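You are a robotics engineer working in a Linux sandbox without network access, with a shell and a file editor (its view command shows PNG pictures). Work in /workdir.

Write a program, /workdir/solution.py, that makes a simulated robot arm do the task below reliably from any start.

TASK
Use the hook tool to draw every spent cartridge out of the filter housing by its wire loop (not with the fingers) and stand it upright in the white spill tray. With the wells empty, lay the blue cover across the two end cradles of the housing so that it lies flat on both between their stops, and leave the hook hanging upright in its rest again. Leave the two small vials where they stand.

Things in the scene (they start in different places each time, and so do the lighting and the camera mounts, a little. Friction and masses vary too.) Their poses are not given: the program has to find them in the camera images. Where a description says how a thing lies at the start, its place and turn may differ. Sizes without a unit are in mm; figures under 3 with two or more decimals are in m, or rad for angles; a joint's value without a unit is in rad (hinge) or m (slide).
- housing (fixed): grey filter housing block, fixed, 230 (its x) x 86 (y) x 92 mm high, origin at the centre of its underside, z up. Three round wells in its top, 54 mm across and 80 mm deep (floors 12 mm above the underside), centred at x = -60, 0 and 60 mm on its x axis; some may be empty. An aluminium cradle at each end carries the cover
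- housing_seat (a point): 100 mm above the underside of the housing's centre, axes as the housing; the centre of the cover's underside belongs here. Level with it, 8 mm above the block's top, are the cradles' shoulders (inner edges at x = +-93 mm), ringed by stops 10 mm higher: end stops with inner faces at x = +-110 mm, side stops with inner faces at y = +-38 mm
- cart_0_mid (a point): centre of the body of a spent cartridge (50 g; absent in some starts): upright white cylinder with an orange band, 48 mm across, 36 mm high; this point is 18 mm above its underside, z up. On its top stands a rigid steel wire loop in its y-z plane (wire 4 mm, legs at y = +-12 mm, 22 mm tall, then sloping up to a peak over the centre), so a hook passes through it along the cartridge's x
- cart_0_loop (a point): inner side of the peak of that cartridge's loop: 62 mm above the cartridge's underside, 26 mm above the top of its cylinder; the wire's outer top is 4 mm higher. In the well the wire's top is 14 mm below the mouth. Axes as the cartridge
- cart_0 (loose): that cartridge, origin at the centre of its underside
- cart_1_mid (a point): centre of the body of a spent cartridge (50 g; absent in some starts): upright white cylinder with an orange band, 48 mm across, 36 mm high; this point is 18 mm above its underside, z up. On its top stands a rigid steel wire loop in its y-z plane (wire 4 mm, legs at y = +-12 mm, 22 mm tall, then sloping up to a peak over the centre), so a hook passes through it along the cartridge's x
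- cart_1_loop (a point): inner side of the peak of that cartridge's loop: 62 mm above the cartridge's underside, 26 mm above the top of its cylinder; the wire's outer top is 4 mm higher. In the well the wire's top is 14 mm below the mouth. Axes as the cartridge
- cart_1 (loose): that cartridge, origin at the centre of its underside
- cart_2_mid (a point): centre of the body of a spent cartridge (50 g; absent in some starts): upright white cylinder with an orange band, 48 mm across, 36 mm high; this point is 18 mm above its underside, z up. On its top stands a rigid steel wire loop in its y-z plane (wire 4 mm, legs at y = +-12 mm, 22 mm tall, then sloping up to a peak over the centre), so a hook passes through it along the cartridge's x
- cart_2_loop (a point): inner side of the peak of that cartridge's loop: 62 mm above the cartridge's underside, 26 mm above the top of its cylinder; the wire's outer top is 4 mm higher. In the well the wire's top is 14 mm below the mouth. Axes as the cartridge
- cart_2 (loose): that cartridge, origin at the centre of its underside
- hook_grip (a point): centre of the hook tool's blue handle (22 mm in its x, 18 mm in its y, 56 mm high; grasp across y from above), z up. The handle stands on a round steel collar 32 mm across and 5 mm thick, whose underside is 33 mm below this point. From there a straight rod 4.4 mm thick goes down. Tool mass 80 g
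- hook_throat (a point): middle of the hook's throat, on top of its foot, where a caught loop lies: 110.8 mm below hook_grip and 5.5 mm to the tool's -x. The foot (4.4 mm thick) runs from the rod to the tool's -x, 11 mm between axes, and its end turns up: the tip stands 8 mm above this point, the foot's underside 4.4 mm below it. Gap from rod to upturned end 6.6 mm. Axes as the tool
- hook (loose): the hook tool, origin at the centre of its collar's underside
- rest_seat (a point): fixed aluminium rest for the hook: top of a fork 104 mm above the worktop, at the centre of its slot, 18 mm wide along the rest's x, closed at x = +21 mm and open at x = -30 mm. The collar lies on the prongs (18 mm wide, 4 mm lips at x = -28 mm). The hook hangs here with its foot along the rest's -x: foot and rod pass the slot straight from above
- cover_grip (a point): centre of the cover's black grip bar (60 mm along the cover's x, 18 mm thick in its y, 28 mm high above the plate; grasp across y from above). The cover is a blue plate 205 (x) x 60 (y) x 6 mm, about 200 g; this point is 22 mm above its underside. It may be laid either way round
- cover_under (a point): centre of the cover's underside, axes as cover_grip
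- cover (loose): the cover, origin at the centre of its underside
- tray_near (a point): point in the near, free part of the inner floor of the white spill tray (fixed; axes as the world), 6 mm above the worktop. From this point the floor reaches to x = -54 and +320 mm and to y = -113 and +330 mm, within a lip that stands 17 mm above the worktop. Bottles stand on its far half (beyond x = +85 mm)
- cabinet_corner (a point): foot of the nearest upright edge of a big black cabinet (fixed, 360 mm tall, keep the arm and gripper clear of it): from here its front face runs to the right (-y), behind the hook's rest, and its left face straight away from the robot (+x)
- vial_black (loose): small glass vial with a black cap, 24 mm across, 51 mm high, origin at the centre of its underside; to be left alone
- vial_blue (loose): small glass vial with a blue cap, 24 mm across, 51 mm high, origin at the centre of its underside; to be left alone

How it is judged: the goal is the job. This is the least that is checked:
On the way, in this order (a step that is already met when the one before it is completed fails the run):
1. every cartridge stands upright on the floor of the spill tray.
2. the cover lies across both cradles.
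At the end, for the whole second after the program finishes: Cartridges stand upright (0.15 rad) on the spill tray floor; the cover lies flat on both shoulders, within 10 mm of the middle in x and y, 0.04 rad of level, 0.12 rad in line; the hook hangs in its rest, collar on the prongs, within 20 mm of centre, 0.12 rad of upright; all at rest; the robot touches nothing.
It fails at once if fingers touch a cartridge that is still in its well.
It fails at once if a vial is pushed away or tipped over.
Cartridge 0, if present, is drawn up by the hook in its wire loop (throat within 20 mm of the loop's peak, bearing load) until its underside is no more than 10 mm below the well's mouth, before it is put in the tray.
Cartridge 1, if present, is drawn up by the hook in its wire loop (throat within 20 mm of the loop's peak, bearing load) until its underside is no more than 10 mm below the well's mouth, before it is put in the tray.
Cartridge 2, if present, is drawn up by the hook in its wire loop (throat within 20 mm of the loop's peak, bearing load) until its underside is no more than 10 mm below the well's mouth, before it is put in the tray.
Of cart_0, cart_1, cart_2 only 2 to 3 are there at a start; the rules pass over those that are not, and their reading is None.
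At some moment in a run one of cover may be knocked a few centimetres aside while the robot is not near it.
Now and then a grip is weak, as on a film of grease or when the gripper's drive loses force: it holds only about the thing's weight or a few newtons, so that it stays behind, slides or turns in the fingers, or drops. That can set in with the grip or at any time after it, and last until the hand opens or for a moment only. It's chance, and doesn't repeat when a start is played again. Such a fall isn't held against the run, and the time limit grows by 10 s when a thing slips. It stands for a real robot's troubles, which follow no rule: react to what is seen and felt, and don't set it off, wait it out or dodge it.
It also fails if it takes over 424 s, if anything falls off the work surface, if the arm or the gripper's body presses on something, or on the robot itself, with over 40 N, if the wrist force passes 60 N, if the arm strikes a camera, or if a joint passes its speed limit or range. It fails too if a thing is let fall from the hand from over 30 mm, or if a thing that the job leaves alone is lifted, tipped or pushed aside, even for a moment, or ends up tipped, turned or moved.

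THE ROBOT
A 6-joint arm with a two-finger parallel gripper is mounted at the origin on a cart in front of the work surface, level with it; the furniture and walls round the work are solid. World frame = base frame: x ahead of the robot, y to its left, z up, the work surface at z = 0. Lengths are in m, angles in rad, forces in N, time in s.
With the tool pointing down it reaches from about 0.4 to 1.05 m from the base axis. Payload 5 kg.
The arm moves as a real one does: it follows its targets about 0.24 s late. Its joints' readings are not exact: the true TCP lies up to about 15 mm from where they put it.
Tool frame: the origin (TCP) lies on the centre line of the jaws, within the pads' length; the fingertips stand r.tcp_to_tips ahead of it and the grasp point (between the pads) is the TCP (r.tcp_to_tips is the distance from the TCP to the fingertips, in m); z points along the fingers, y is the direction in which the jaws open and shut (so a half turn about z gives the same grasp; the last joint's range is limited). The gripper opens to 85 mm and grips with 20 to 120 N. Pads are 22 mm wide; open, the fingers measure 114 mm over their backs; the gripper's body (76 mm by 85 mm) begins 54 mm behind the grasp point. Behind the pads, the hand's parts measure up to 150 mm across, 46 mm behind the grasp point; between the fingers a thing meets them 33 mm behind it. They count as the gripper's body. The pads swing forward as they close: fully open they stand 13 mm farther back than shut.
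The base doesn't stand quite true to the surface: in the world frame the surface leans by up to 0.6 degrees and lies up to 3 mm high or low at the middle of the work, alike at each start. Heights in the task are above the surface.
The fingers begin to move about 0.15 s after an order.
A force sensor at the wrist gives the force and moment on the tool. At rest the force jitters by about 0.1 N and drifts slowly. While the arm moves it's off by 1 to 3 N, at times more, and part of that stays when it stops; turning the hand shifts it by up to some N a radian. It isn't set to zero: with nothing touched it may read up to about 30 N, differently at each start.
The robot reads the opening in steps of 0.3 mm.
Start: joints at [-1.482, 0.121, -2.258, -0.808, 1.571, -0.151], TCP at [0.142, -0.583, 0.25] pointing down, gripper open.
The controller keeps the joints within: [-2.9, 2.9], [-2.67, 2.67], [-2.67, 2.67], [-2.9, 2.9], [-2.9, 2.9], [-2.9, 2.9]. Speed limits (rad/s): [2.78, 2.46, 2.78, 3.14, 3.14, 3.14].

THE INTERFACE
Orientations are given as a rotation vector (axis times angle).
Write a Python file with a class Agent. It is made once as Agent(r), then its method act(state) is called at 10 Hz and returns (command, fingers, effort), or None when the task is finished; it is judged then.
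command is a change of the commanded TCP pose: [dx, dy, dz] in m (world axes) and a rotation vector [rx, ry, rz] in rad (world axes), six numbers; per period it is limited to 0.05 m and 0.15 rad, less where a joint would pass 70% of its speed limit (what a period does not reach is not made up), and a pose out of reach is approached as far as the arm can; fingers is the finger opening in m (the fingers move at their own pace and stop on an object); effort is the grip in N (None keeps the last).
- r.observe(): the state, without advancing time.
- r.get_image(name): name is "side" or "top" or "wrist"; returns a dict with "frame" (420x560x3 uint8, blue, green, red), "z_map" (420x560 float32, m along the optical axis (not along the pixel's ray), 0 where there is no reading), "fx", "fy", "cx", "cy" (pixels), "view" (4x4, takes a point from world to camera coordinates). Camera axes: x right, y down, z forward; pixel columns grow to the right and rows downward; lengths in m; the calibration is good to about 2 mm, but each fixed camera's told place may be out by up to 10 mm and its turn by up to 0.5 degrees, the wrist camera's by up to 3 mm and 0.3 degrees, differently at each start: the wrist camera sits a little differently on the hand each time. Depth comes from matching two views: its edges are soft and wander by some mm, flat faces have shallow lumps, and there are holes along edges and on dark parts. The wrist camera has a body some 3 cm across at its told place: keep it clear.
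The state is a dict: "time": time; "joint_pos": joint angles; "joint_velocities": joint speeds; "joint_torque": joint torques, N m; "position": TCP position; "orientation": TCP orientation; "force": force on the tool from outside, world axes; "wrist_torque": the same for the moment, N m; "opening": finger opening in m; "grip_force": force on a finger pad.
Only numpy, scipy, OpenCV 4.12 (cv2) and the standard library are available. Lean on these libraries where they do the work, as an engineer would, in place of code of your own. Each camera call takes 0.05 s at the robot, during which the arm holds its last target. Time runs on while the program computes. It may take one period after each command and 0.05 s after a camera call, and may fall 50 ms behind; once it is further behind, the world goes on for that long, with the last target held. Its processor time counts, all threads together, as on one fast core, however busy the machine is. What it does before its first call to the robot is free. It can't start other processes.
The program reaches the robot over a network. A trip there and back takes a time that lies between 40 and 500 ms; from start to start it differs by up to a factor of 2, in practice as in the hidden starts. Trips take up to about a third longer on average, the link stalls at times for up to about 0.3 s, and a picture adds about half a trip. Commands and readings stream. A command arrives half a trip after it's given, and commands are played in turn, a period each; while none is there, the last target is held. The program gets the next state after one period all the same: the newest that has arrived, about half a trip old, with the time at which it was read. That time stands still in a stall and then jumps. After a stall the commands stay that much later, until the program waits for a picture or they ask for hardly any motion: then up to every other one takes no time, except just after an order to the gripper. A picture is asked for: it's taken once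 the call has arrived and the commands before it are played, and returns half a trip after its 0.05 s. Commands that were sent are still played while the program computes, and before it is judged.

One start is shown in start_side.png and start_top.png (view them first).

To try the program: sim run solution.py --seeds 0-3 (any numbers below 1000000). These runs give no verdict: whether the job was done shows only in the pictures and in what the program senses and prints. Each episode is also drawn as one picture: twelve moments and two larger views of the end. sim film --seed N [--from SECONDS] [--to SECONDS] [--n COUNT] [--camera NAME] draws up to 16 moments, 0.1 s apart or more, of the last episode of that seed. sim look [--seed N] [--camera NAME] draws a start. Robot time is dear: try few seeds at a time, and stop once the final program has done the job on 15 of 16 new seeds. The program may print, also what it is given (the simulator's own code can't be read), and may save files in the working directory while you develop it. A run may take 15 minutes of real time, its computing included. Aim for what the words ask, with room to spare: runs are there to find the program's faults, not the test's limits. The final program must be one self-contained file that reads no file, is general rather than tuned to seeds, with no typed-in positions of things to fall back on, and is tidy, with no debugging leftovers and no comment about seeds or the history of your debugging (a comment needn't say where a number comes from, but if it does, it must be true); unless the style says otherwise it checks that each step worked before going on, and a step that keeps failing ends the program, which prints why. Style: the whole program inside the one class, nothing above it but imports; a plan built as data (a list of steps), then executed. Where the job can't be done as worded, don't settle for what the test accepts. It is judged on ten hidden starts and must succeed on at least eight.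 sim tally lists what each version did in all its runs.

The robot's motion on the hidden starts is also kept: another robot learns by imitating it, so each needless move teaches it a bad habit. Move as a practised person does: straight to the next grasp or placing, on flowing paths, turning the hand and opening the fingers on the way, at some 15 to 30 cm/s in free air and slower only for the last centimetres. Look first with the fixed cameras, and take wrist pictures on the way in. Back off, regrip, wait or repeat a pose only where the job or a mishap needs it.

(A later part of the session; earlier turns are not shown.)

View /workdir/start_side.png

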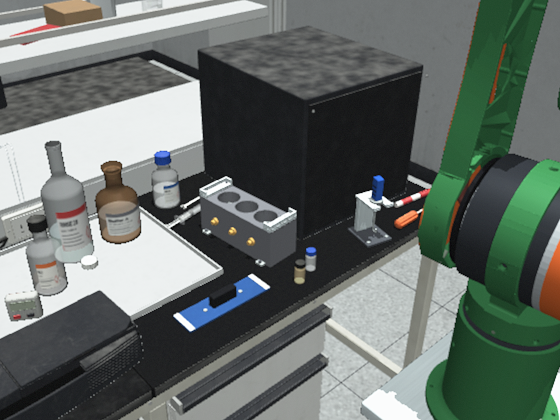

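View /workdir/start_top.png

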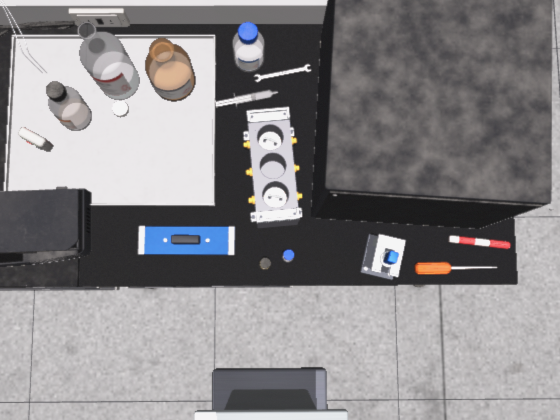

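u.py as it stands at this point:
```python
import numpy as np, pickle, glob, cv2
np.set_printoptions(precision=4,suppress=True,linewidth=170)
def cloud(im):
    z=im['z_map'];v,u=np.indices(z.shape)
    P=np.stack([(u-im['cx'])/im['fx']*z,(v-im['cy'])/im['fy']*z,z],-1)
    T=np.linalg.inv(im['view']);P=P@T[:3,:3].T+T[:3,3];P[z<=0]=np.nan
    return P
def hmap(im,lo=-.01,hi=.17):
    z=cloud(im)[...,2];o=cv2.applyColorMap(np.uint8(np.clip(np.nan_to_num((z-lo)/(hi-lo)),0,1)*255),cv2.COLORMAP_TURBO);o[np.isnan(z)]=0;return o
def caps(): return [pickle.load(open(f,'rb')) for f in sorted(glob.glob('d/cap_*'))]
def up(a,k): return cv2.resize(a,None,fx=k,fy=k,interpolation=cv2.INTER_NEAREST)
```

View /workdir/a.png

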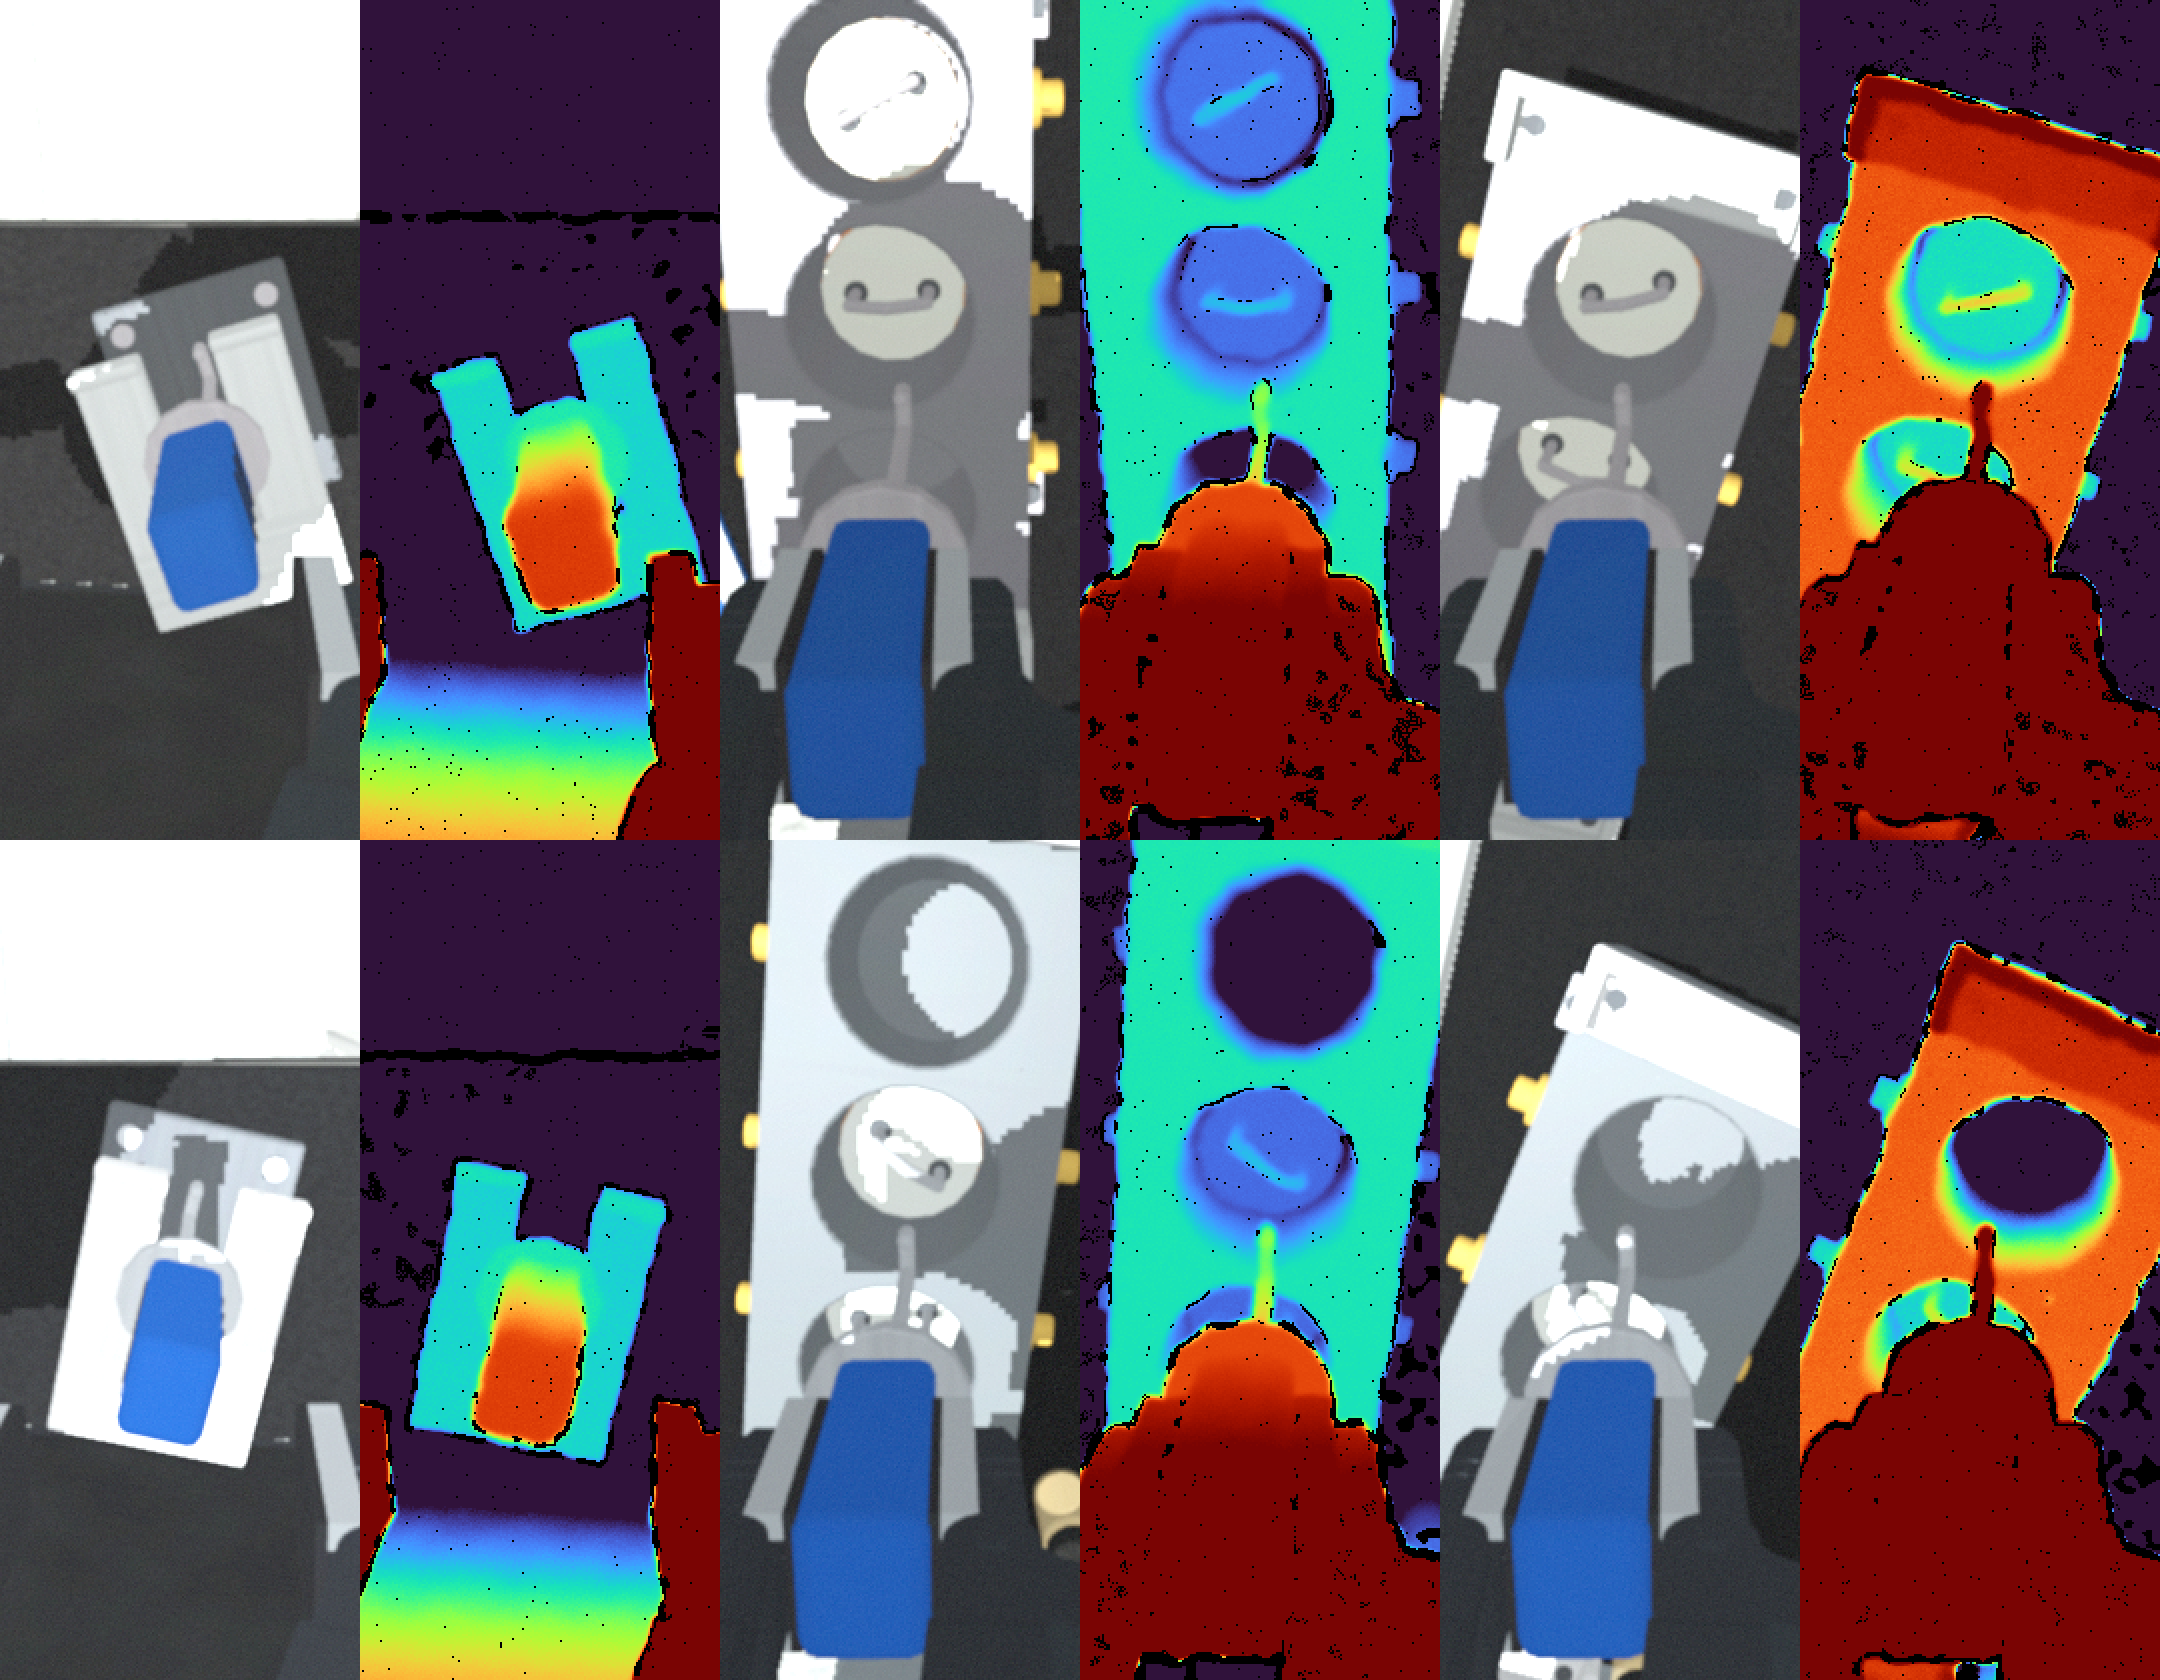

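```bash
cd /workdir; cat > t2.py <<'E'
from u import *
from scipy.spatial.transform import Rotation as Rot
from scipy.optimize import least_squares
log,ims=pickle.load(open(sorted(glob.glob('d/ex_*'))[0],'rb'))
for st,p in log[-95::4]: print(round(st['time'],2),st['position'],p[:4],st['joint_pos'])
Q=np.array([s['joint_pos'] for s,p in log]);print(Q.min(0),Q.max(0))
X=np.array([s['position'] for s,p in log])
def fk(k,q):
    d1,a2,a3,d5,d4=k
    a=q[:,1];b=q[:,1]-q[:,2];c=b+q[:,3]
    r=a2*np.sin(a)+a3*np.sin(b)+d5*np.sin(c);z=d1+a2*np.cos(a)+a3*np.cos(b)+d5*np.cos(c)
    return np.c_[r*np.cos(q[:,0])-d4*np.sin(q[:,0]),r*np.sin(q[:,0])+d4*np.cos(q[:,0]),z]
Z=Rot.from_rotvec([s['orientation'] for s,p in log]).as_matrix()[:,:,2]
r=least_squares(lambda k:(fk(k[:5],Q)+k[5]*Z-X).ravel(),[.2,.6,.5,.2,.09,.3]);print(r.x,np.abs(r.fun).max())
D={i['tag']:i for i in ims}
cv2.imwrite('a.png',np.hstack([up(cv2.convertScaleAbs(D[t]['frame'][150:420,180:310],alpha=1.6),5) for t in('pre','tray','hook1')]))
E
python3 t2.py
```

View /workdir/a.png

```text
32.81 [0.495  0.1359 0.258 ] [ 0.4533  0.0872  0.26   -2.0151] [ 0.0915 -0.1089 -2.4589 -0.7742  1.5698  1.2311]
33.19 [0.4727 0.1098 0.2582] [ 0.4375  0.0688  0.26   -2.3429] [ 0.0416 -0.1907 -2.5226 -0.7556  1.5698  1.6465]
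33.61 [0.4508 0.0843 0.2585] [ 0.4303  0.0604  0.26   -2.4936] [-0.0128 -0.2776 -2.5809 -0.727   1.5698  2.0461]
34.01 [0.4363 0.0673 0.2587] [ 0.4332  0.0335  0.26   -2.5353] [-0.0524 -0.3399 -2.6175 -0.7016  1.5698  2.3099]
34.41 [0.4306 0.0596 0.2597] [ 0.4451 -0.064   0.26   -2.6656] [-0.0712 -0.3687 -2.6318 -0.6894  1.5698  2.4165]
34.81 [0.4342 0.0192 0.2596] [ 0.4581 -0.1712  0.26   -2.8088] [-0.1647 -0.3687 -2.6322 -0.69    1.5698  2.3895]
35.21 [ 0.4469 -0.0803  0.26  ] [ 0.4637 -0.2171  0.26   -2.87  ] [-0.3775 -0.298  -2.5914 -0.7204  1.5698  2.3123]
35.6 [ 0.4579 -0.1776  0.2589] [ 0.4637 -0.2171  0.1773 -2.87  ] [-0.5545 -0.1751 -2.5088 -0.7577  1.5698  2.266 ]
36.01 [ 0.4657 -0.216   0.2564] [ 0.4637 -0.2171  0.1497 -2.87  ] [-0.6108 -0.1025 -2.4728 -0.8103  1.5698  2.2553]
36.39 [ 0.4648 -0.2171  0.1729] [ 0.4637 -0.2171  0.1497 -2.87  ] [-0.6135  0.1674 -2.5262 -1.1192  1.5698  2.2547]
36.79 [ 0.4651 -0.218   0.1541] [ 0.4637 -0.2171  0.1497 -2.87  ] [-0.6146  0.2464 -2.5347 -1.2151  1.5698  2.2546]
37.21 [ 0.4638 -0.2176  0.1505] [ 0.4637 -0.2171  0.1497 -2.87  ] [-0.6154  0.255  -2.5359 -1.2198  1.5698  2.2545]
37.61 [ 0.4638 -0.2175  0.1504] [ 0.4637 -0.2171  0.2324 -2.87  ] [-0.6154  0.2553 -2.5359 -1.22    1.5701  2.2545]
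38.01 [ 0.4607 -0.2154  0.1531] [ 0.4622 -0.2055  0.2583 -2.854 ] [-0.6155  0.229  -2.536  -1.1787  1.5701  2.2545]
38.4 [ 0.465  -0.2184  0.2406] [ 0.452  -0.1248  0.2462 -2.7421] [-0.6156 -0.0567 -2.4852 -0.8643  1.5701  2.2545]
38.81 [ 0.4606 -0.1947  0.2532] [ 0.4384 -0.0168  0.23   -2.5925] [-0.5812 -0.1328 -2.4938 -0.7834  1.5701  2.2573]
39.22 [ 0.4501 -0.1053  0.2431] [ 0.4304  0.0471  0.2204 -2.504 ] [-0.4262 -0.2164 -2.5949 -0.8049  1.5701  2.2893]
39.58 [ 0.439  -0.0111  0.2299] [ 0.4402  0.0748  0.2096 -2.3396] [-0.2321 -0.2471 -2.6626 -0.8424  1.5701  2.3515]
40.0 [0.44   0.0454 0.2282] [ 0.4716  0.1519  0.1775 -1.8424] [-0.1024 -0.2271 -2.6626 -0.869   1.5701  2.3984]
40.41 [0.441  0.0857 0.2008] [ 0.4888  0.194   0.16   -1.5708] [-0.0102 -0.1009 -2.6564 -0.9655  1.5701  2.252 ]
40.81 [0.4701 0.1573 0.1688] [ 0.4888  0.194   0.16   -1.5708] [ 0.1406  0.1387 -2.5578 -1.1006  1.5689  1.9364]
41.88 [0.4932 0.1938 0.1628] [ 0.4888  0.194   0.1425 -1.5708] [ 0.2047  0.2341 -2.4858 -1.1451  1.5668  1.7757]
42.27 [0.4934 0.1939 0.1629] [ 0.4888  0.194   0.09   -1.5708] [ 0.2048  0.2343 -2.4854 -1.1457  1.5668  1.7756]
42.67 [0.4959 0.1944 0.1341] [ 0.4888  0.194   0.09   -1.5708] [ 0.2049  0.3475 -2.4854 -1.2642  1.5668  1.7756]
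[-1.4821 -0.3766 -2.6626 -1.3533  1.5668 -0.3882] [ 0.2049  0.4503 -2.025  -0.6882  1.5708  2.5134]
[0.3491 0.4156 0.4133 0.2575 0.0903 0.2125] 3.885780586188048e-16
```

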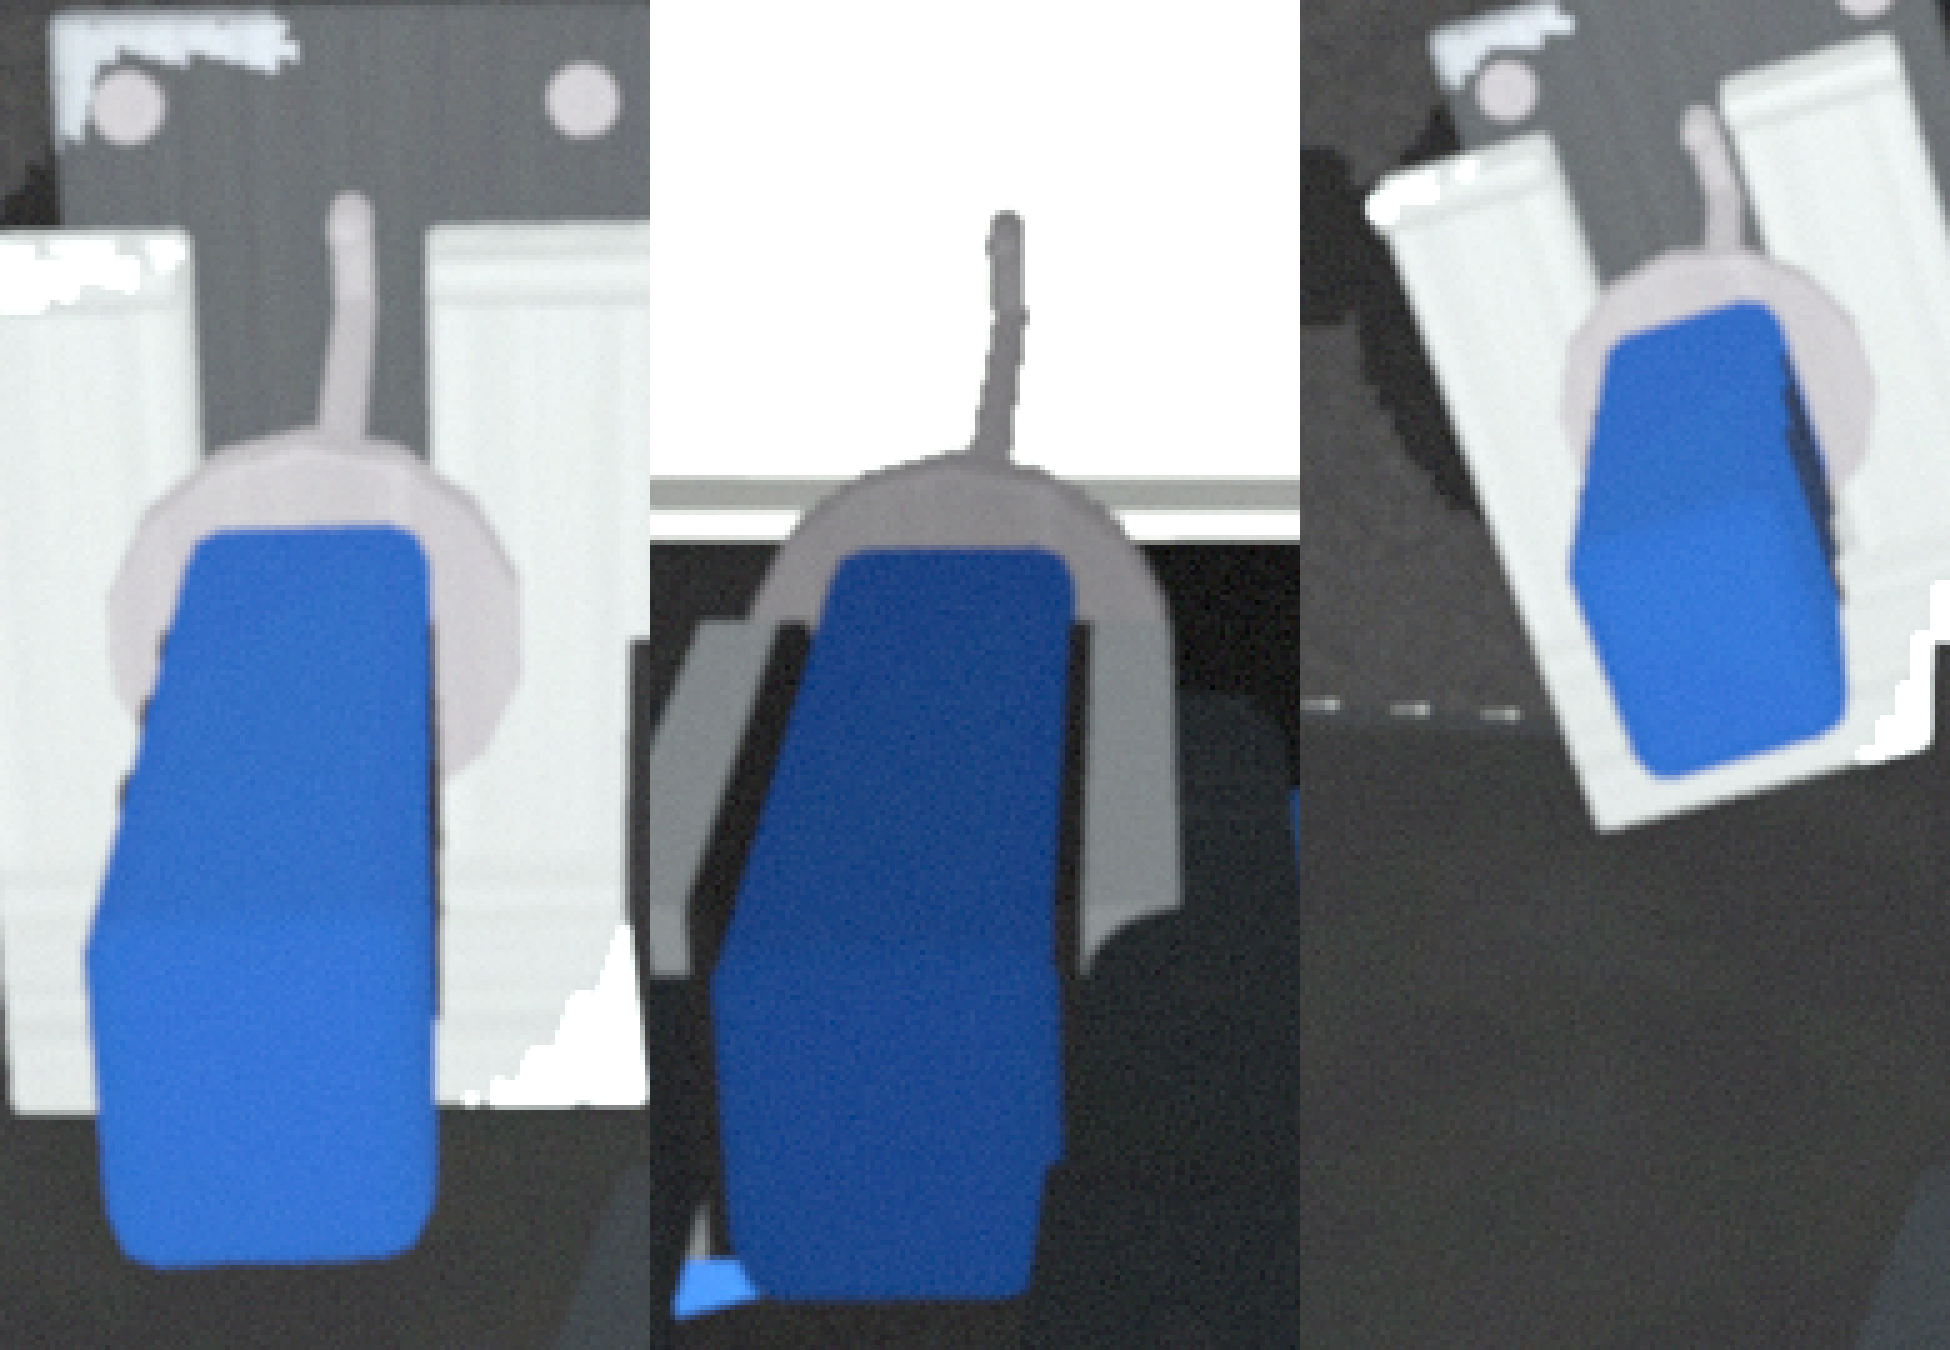

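```bash
cd /workdir; cat > t3.py <<'E'
from u import *
import time, itertools
from scipy.spatial.transform import Rotation as Rot
from scipy.optimize import least_squares
from scipy import ndimage as ni
def proj(im,P):
    c=P@im['view'][:3,:3].T+im['view'][:3,3];return c[...,:2]/c[...,2:]*[im['fx'],im['fy']]+[im['cx'],im['cy']]
def model(rad=.003,h=(.011,.009,.028)):
    a=np.linspace(0,np.pi/2,4)
    q=np.c_[h[0]-rad+rad*np.cos(a),h[1]-rad+rad*np.sin(a),np.full(4,h[2])]
    return np.vstack([q*s for s in itertools.product((1,-1),repeat=3)])
def data(im,c):
    f=im['frame'].astype(np.float32);b=f[...,0]-f[...,2];P=cloud(im)
    blue=(b>.3*f[...,0])&(b>15)
    near=np.linalg.norm(P-c,axis=-1)<.045
    core=ni.binary_opening(blue&near)
    zone=ni.binary_dilation(core,iterations=8)
    g=(b-.5*cv2.dilate(b,np.ones((5,5))).clip(24))
    g[~zone]=-10
    m=cv2.resize(g,None,fx=3,fy=3)>0
    con=max(cv2.findContours(np.uint8(m),0,1)[0],key=len)[::6,0]
    Q=P[ni.binary_erosion(core,iterations=6)]
    return (con-1)/3.,Q[::max(1,len(Q)//150)]
def fit(im,c,R,free=False):
    con,Q=data(im,c)
    def res(x):
        Rr=R*Rot.from_rotvec(x[3:6]);t=c+x[:3]
        h=np.array([.011,.009,.028])+(x[7:10] if free else 0)
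        uv=proj(im,Rr.apply(model(.003+(x[6] if free else 0),h))+t)
        H=uv[cv2.convexHull(np.float32(uv),returnPoints=False)[:,0]];e=np.roll(H,-1,0)-H;n=e[:,::-1]*[1,-1]/np.linalg.norm(e,axis=1)[:,None]
        d=(con@n.T-(H*n).sum(1)).max(1)+.16
        s=(abs(Rr.inv().apply(Q-t))-h).max(1)
        return np.r_[d/.3,s/.001]
    x=np.zeros(10 if free else 6)
    r=least_squares(res,x,loss='soft_l1',x_scale='jac',max_nfev=30)
    r=least_squares(res,r.x,loss='cauchy',x_scale='jac',max_nfev=20)
    return c+r.x[:3],R*Rot.from_rotvec(r.x[3:6]),np.median(abs(r.fun[:len(con)]))*.3,np.median(r.fun[len(con):]),r.x[6:]*1e3
O=[]
for f in sorted(glob.glob('d/ex_*')):
    log,ims=pickle.load(open(f,'rb'));D={i['tag']:i for i in ims}
    i=D['grip'];T=np.eye(4);T[:3,:3]=Rot.from_rotvec(i['st']['orientation']).as_matrix();T[:3,3]=i['st']['position'];M=i['view']@T
    T0=T;o=[]
    for t in 'hook0b hook1 pre grip lift h0 h1 h2 tray'.split():
        im=D[t];T=np.linalg.inv(im['view'])@M;G=T0 if t in('hook0b','hook1','pre') else T
        t0=time.time();c,R,e,s,_=fit(im,G[:3,3],Rot.from_matrix(G[:3,:3]@np.diag([-1,1,-1])));dt=time.time()-t0
        th=c+R.apply([-.0055,0,-.1108])
        print(t,c,R.as_euler('ZYX'),'tool',((c-T[:3,3])@T[:3,:3]*1e3).round(1),((th-T[:3,3])@T[:3,:3]*1e3).round(1),round(e,2),round(s,2),round(dt,2),fit(im,c,R,True)[-1].round(1))
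        uv=proj(im,c+R.apply([[0,0,-.07],[0,0,-.113],[-.011,0,-.113],[-.011,0,-.105]]));x0,y0=np.int32(uv[2])-[20,15]
        a=up(cv2.convertScaleAbs(im['frame'][y0:y0+70,x0:x0+40],alpha=1.3),5)
        for p in uv: cv2.circle(a,np.int32((p-[x0,y0]+.5)*5),int(5*463*.0022/np.linalg.norm(th-np.linalg.inv(im['view'])[:3,3])),(0,0,255),1)
        o.append(a)
    O.append(np.hstack(o))
cv2.imwrite('a.png',np.vstack(O))
E
python3 t3.py
```

View /workdir/a.png

```text
hook0b [ 0.4647 -0.2177  0.147 ] [ 0.2532 -0.0606 -0.0539] tool [ -3.4   6.1 113.6] [ -6.2   0.6 224.3] 0.45 -0.06 0.97 [-0.  -0.5 -0.4 -1.3]
hook1 [ 0.4647 -0.2175  0.1462] [ 0.2284 -0.0678 -0.0516] tool [-3.1  6.4 64.9] [ -6.4   1.4 175.7] 0.56 0.05 0.14 [-0.4 -0.6 -0.4 -2.2]
pre [ 0.4648 -0.2172  0.1449] [ 0.2842 -0.0794 -0.0368] tool [-0.6  0.6  6.5] [ -3.7  -3.2 117.3] 0.31 -0.09 0.18 [-0.3 -0.3 -0.2 -1.3]
grip [ 0.4653 -0.2174  0.1448] [ 0.2597 -0.0818 -0.027 ] tool [-1.4 -0.2  4.7] [ -5.   -3.2 115.6] 0.37 0.27 0.28 [-1.5 -0.7 -1.  -1.8]
lift [ 0.4643 -0.2168  0.2525] [ 0.2611 -0.0787 -0.0224] tool [-1.3 -0.2  4.6] [ -5.   -3.2 115.4] 0.37 0.19 0.29 [-1.5 -0.8 -1.  -1.9]
h0 [0.5892 0.0301 0.2578] [ 3.1287 -0.0782 -0.025 ] tool [-1.4 -0.2  4.9] [ -5.1  -3.1 115.7] 0.39 0.48 0.28 [-1.8 -0.9 -1.  -2.2]
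h1 [0.6295 0.0299 0.2322] [ 3.125  -0.0796 -0.0233] tool [-1.5 -0.2  5. ] [ -5.2  -2.9 115.8] 0.41 0.45 0.27 [-1.6 -0.9 -1.  -2. ]
h2 [0.6897 0.0295 0.2321] [-2.8623 -0.0891 -0.0214] tool [-0.9 -0.3  4.2] [ -5.5  -2.8 115. ] 0.74 -0.12 0.22 [-1.7 -0.9 -1.  -1.7]
tray [0.6388 0.2001 0.1874] [ 3.1258 -0.0745 -0.0252] tool [-1.7 -0.3  5.2] [ -4.8  -3.1 116. ] 0.48 0.6 0.22 [-1.7 -0.8 -1.  -2. ]
hook0b [ 0.4665 -0.1834  0.1462] [-0.2606 -0.0857  0.0058] tool [ -2.9  -0.9 114.3] [ -7.   -1.3 225.2] 0.19 -0.01 0.44 [-0.3 -0.9 -0.4 -5. ]
hook1 [ 0.4668 -0.1829  0.145 ] [-0.2267 -0.0832 -0.0145] tool [-2.9 -0.2 66.1] [ -6.2  -2.6 177. ] 0.2 -0.1 0.18 [-0.6 -1.  -0.4 -2.8]
pre [ 0.4674 -0.1833  0.1436] [-0.2534 -0.0782 -0.028 ] tool [-1.   0.3  7. ] [ -3.8  -2.7 117.9] 0.32 0.58 0.21 [-1.3 -0.6 -0.3 -1.7]
grip [ 0.4672 -0.1826  0.1441] [-0.2555 -0.0836 -0.0201] tool [-1.3  0.7  4.5] [ -5.1  -1.6 115.4] 0.44 0.28 0.26 [ 0.1 -0.2 -0.3 -0.9]
lift [ 0.4667 -0.1822  0.2518] [-0.2577 -0.071  -0.0177] tool [-1.7  0.6  5.2] [ -4.8  -1.7 116. ] 0.27 0.57 0.25 [-0.1 -0.2 -0.3 -0.9]
h0 [0.547  0.0338 0.2583] [ 3.1294 -0.0834 -0.0181] tool [-1.1  0.7  4.4] [ -5.4  -1.4 115.2] 0.48 0.05 0.31 [-0.1 -0.3 -0.3 -0.9]
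h1 [0.5872 0.0335 0.2324] [ 3.127  -0.0819 -0.0178] tool [-1.3  0.6  4.8] [ -5.3  -1.4 115.6] 0.51 0.2 0.23 [-0.1 -0.4 -0.3 -0.6]
h2 [0.647  0.0331 0.2313] [-2.8573 -0.0831 -0.0177] tool [-1.5  0.6  5.1] [ -5.4  -1.5 115.9] 0.45 0.56 0.27 [-0.2 -0.5 -0.3 -1. ]
tray [0.6391 0.199  0.1876] [ 3.1321 -0.0799 -0.0211] tool [-1.3  0.7  4.7] [ -5.1  -1.6 115.5] 0.38 0.15 0.18 [-0.2 -0.3 -0.3 -0.7]
```

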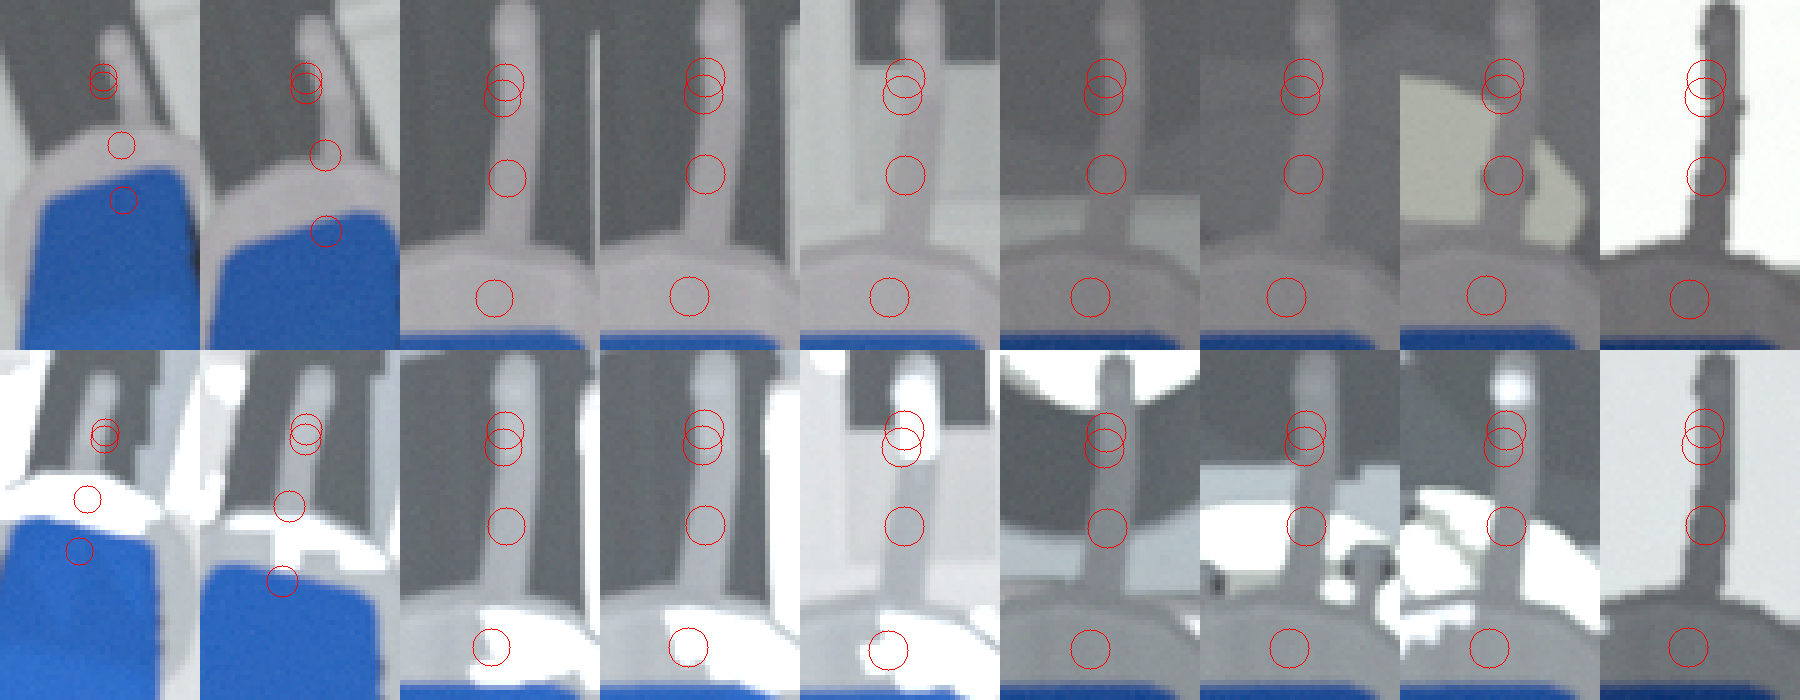

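```bash
cd /workdir; sed -n '1,/^O=\[\]/p' t3.py > t3lib.py; cat > t4.py <<'E'
from t3lib import *
def tip(im,c,R,rng=16):
    g=np.log(cv2.GaussianBlur(im['frame'].astype(np.float32).mean(2),(0,0),.7)+10);gy,gx=np.gradient(g)
    a,b,e=proj(im,c+R.apply([[0,0,-.095],[0,0,-.113],[-.011,0,-.113]]))
    r=im['fx']*.0022/(im['view']@np.r_[c+R.apply([0,0,-.11]),1])[2]
    u=(e-b)/np.linalg.norm(e-b);n=np.array([-u[1],u[0]])
    an=np.linspace(-1.2,1.2,9);N=[np.cos(t)*u+np.sin(t)*n for t in an];Pp=[e+r*k for k in N];W=[1.5]*9
    for s in(1,-1):
        for t in np.arange(0,16,2): Pp+=[e-t*u+s*r*n];N+=[n];W+=[1]
        for t in np.arange(0,6,2): Pp+=[e+(r+1+t)*u+s*r*n];N+=[n];W+=[-1]
    Pp,N,W=map(np.array,(Pp,N,W))
    S=np.mgrid[-rng:rng:.5,-rng:rng:.5].reshape(2,-1).T
    q=(Pp+S[:,None]).T[::-1];X=ni.map_coordinates(gx,q,order=1).T;Y=ni.map_coordinates(gy,q,order=1).T
    sc=((X*N[:,0]+Y*N[:,1])**2/(X*X+Y*Y+.02**2))@W
    return e+S[sc.argmax()],sc.max()/W[W>0].sum()
obs=[]
for f in sorted(glob.glob('d/ex_*')):
    log,ims=pickle.load(open(f,'rb'));D={i['tag']:i for i in ims}
    i=D['grip'];T=np.eye(4);T[:3,:3]=Rot.from_rotvec(i['st']['orientation']).as_matrix();T[:3,3]=i['st']['position'];M=i['view']@T
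    T0=T
    for t in 'hook0b hook1 pre grip lift h0 h1 h2 tray'.split():
        im=D[t];T=np.linalg.inv(im['view'])@M;G=T0 if t in('hook0b','hook1','pre') else T
        c,R,e,s,_=fit(im,G[:3,3],Rot.from_matrix(G[:3,:3]@np.diag([-1,1,-1])))
        p,sc=tip(im,c,R);print(t,p,sc)
        if t in('hook1','pre','lift'):obs.append((im,c,R,p)+data(im,c))
def mod(k):
    a=np.linspace(0,np.pi/2,4);out=[]
    for ins,z in((0,-.028+k[5]),(0,k[3]),(k[4],k[6])):
        q=np.c_[k[0]-ins-k[2]+k[2]*np.cos(a),k[1]-ins-k[2]+k[2]*np.sin(a),np.full(4,z)]
        out+=[q*(i,j,1) for i in(1,-1) for j in(1,-1)]
    return np.vstack(out)
def res(X):
    k=X[:7];o=[];V=mod(k)
    for (im,c,R,p,con,Q),x in zip(obs,X[7:].reshape(-1,6)):
        Rr=R*Rot.from_rotvec(x[3:6]);t=c+x[:3]
        uv=proj(im,Rr.apply(V)+t)
        H=uv[cv2.convexHull(np.float32(uv),returnPoints=False)[:,0]];e=np.roll(H,-1,0)-H;n=e[:,::-1]*[1,-1]/np.linalg.norm(e,axis=1)[:,None]
        d=(con@n.T-(H*n).sum(1)).max(1)+.16
        s=(abs(Rr.inv().apply(Q-t))-[k[0],k[1],k[6]]).max(1)
        o+=[d/.3,s/.0015,np.tile(proj(im,t+Rr.apply([-.011,0,-.113]))-p,30)]
    return np.concatenate(o)
r=least_squares(res,np.r_[.011,.009,.003,.025,.0015,0,.028,np.tile([0,0,0,0,.04,0],len(obs))],loss='soft_l1',x_scale='jac',max_nfev=60)
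print(r.x[:7]*1e3,np.median(abs(r.fun)))
for (im,c,R,p,con,Q),x in zip(obs,r.x[7:].reshape(-1,6)):
    Rr=R*Rot.from_rotvec(x[3:6]);print(c+x[:3],Rr.apply([0,0,1]),Rr.as_euler('ZYX')[0],proj(im,c+x[:3]+Rr.apply([-.011,0,-.113]))-p)
E
python3 t4.py
```

```text
hook0b [261.201  159.5662] 0.9236502807567456
hook1 [258.8792 174.1519] 0.8907471528179908
pre [250.034  191.9003] 0.9513821885866165
grip [250.6358 195.0635] 0.9485830853630818
lift [251.0581 194.2346] 0.8343984303866034
h0 [250.806  194.6738] 0.908289122581734
h1 [251.1765 194.695 ] 0.8936319024976634
h2 [250.8577 194.7097] 0.8979710168714904
tray [250.8718 194.9946] 0.9773852964234886
hook0b [260.0238 158.9382] 0.9508505634692712
hook1 [257.8362 172.8175] 0.9556100497919019
pre [251.1087 193.1956] 0.9504231305775567
grip [252.4804 195.8109] 0.9500534946821575
lift [252.9384 196.0088] 0.9263116172617241
h0 [252.896  195.9168] 0.8872527353506843
h1 [252.8628 196.058 ] 0.947837887310918
h2 [252.327  196.0907] 0.9204087298597595
tray [252.9202 196.1989] 0.9729827655852005
[10.5843  8.758   2.6858 38.1429  0.5365 13.5826 40.015 ] 0.41307291306194693
[ 0.4652 -0.2178  0.1343] [-0.0415  0.0268  0.9988] 0.27287024917195496 [-0.2669 -0.0369]
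[ 0.4649 -0.2175  0.1337] [-0.0473  0.0152  0.9988] 0.2955765647864399 [-0.4922  0.0604]
[ 0.4648 -0.2171  0.2406] [-0.0354  0.0009  0.9994] 0.2521845984596905 [-0.5517  0.0498]
[ 0.4672 -0.1834  0.133 ] [-0.041   0.0202  0.999 ] -0.2358783518728379 [0.1857 0.1744]
[ 0.467  -0.1834  0.133 ] [-0.0418  0.0303  0.9987] -0.25114334212509953 [-0.0174 -0.1551]
[ 0.4663 -0.1823  0.2412] [-0.0365  0.0211  0.9991] -0.25464126588214564 [-0.5005 -0.2854]
```

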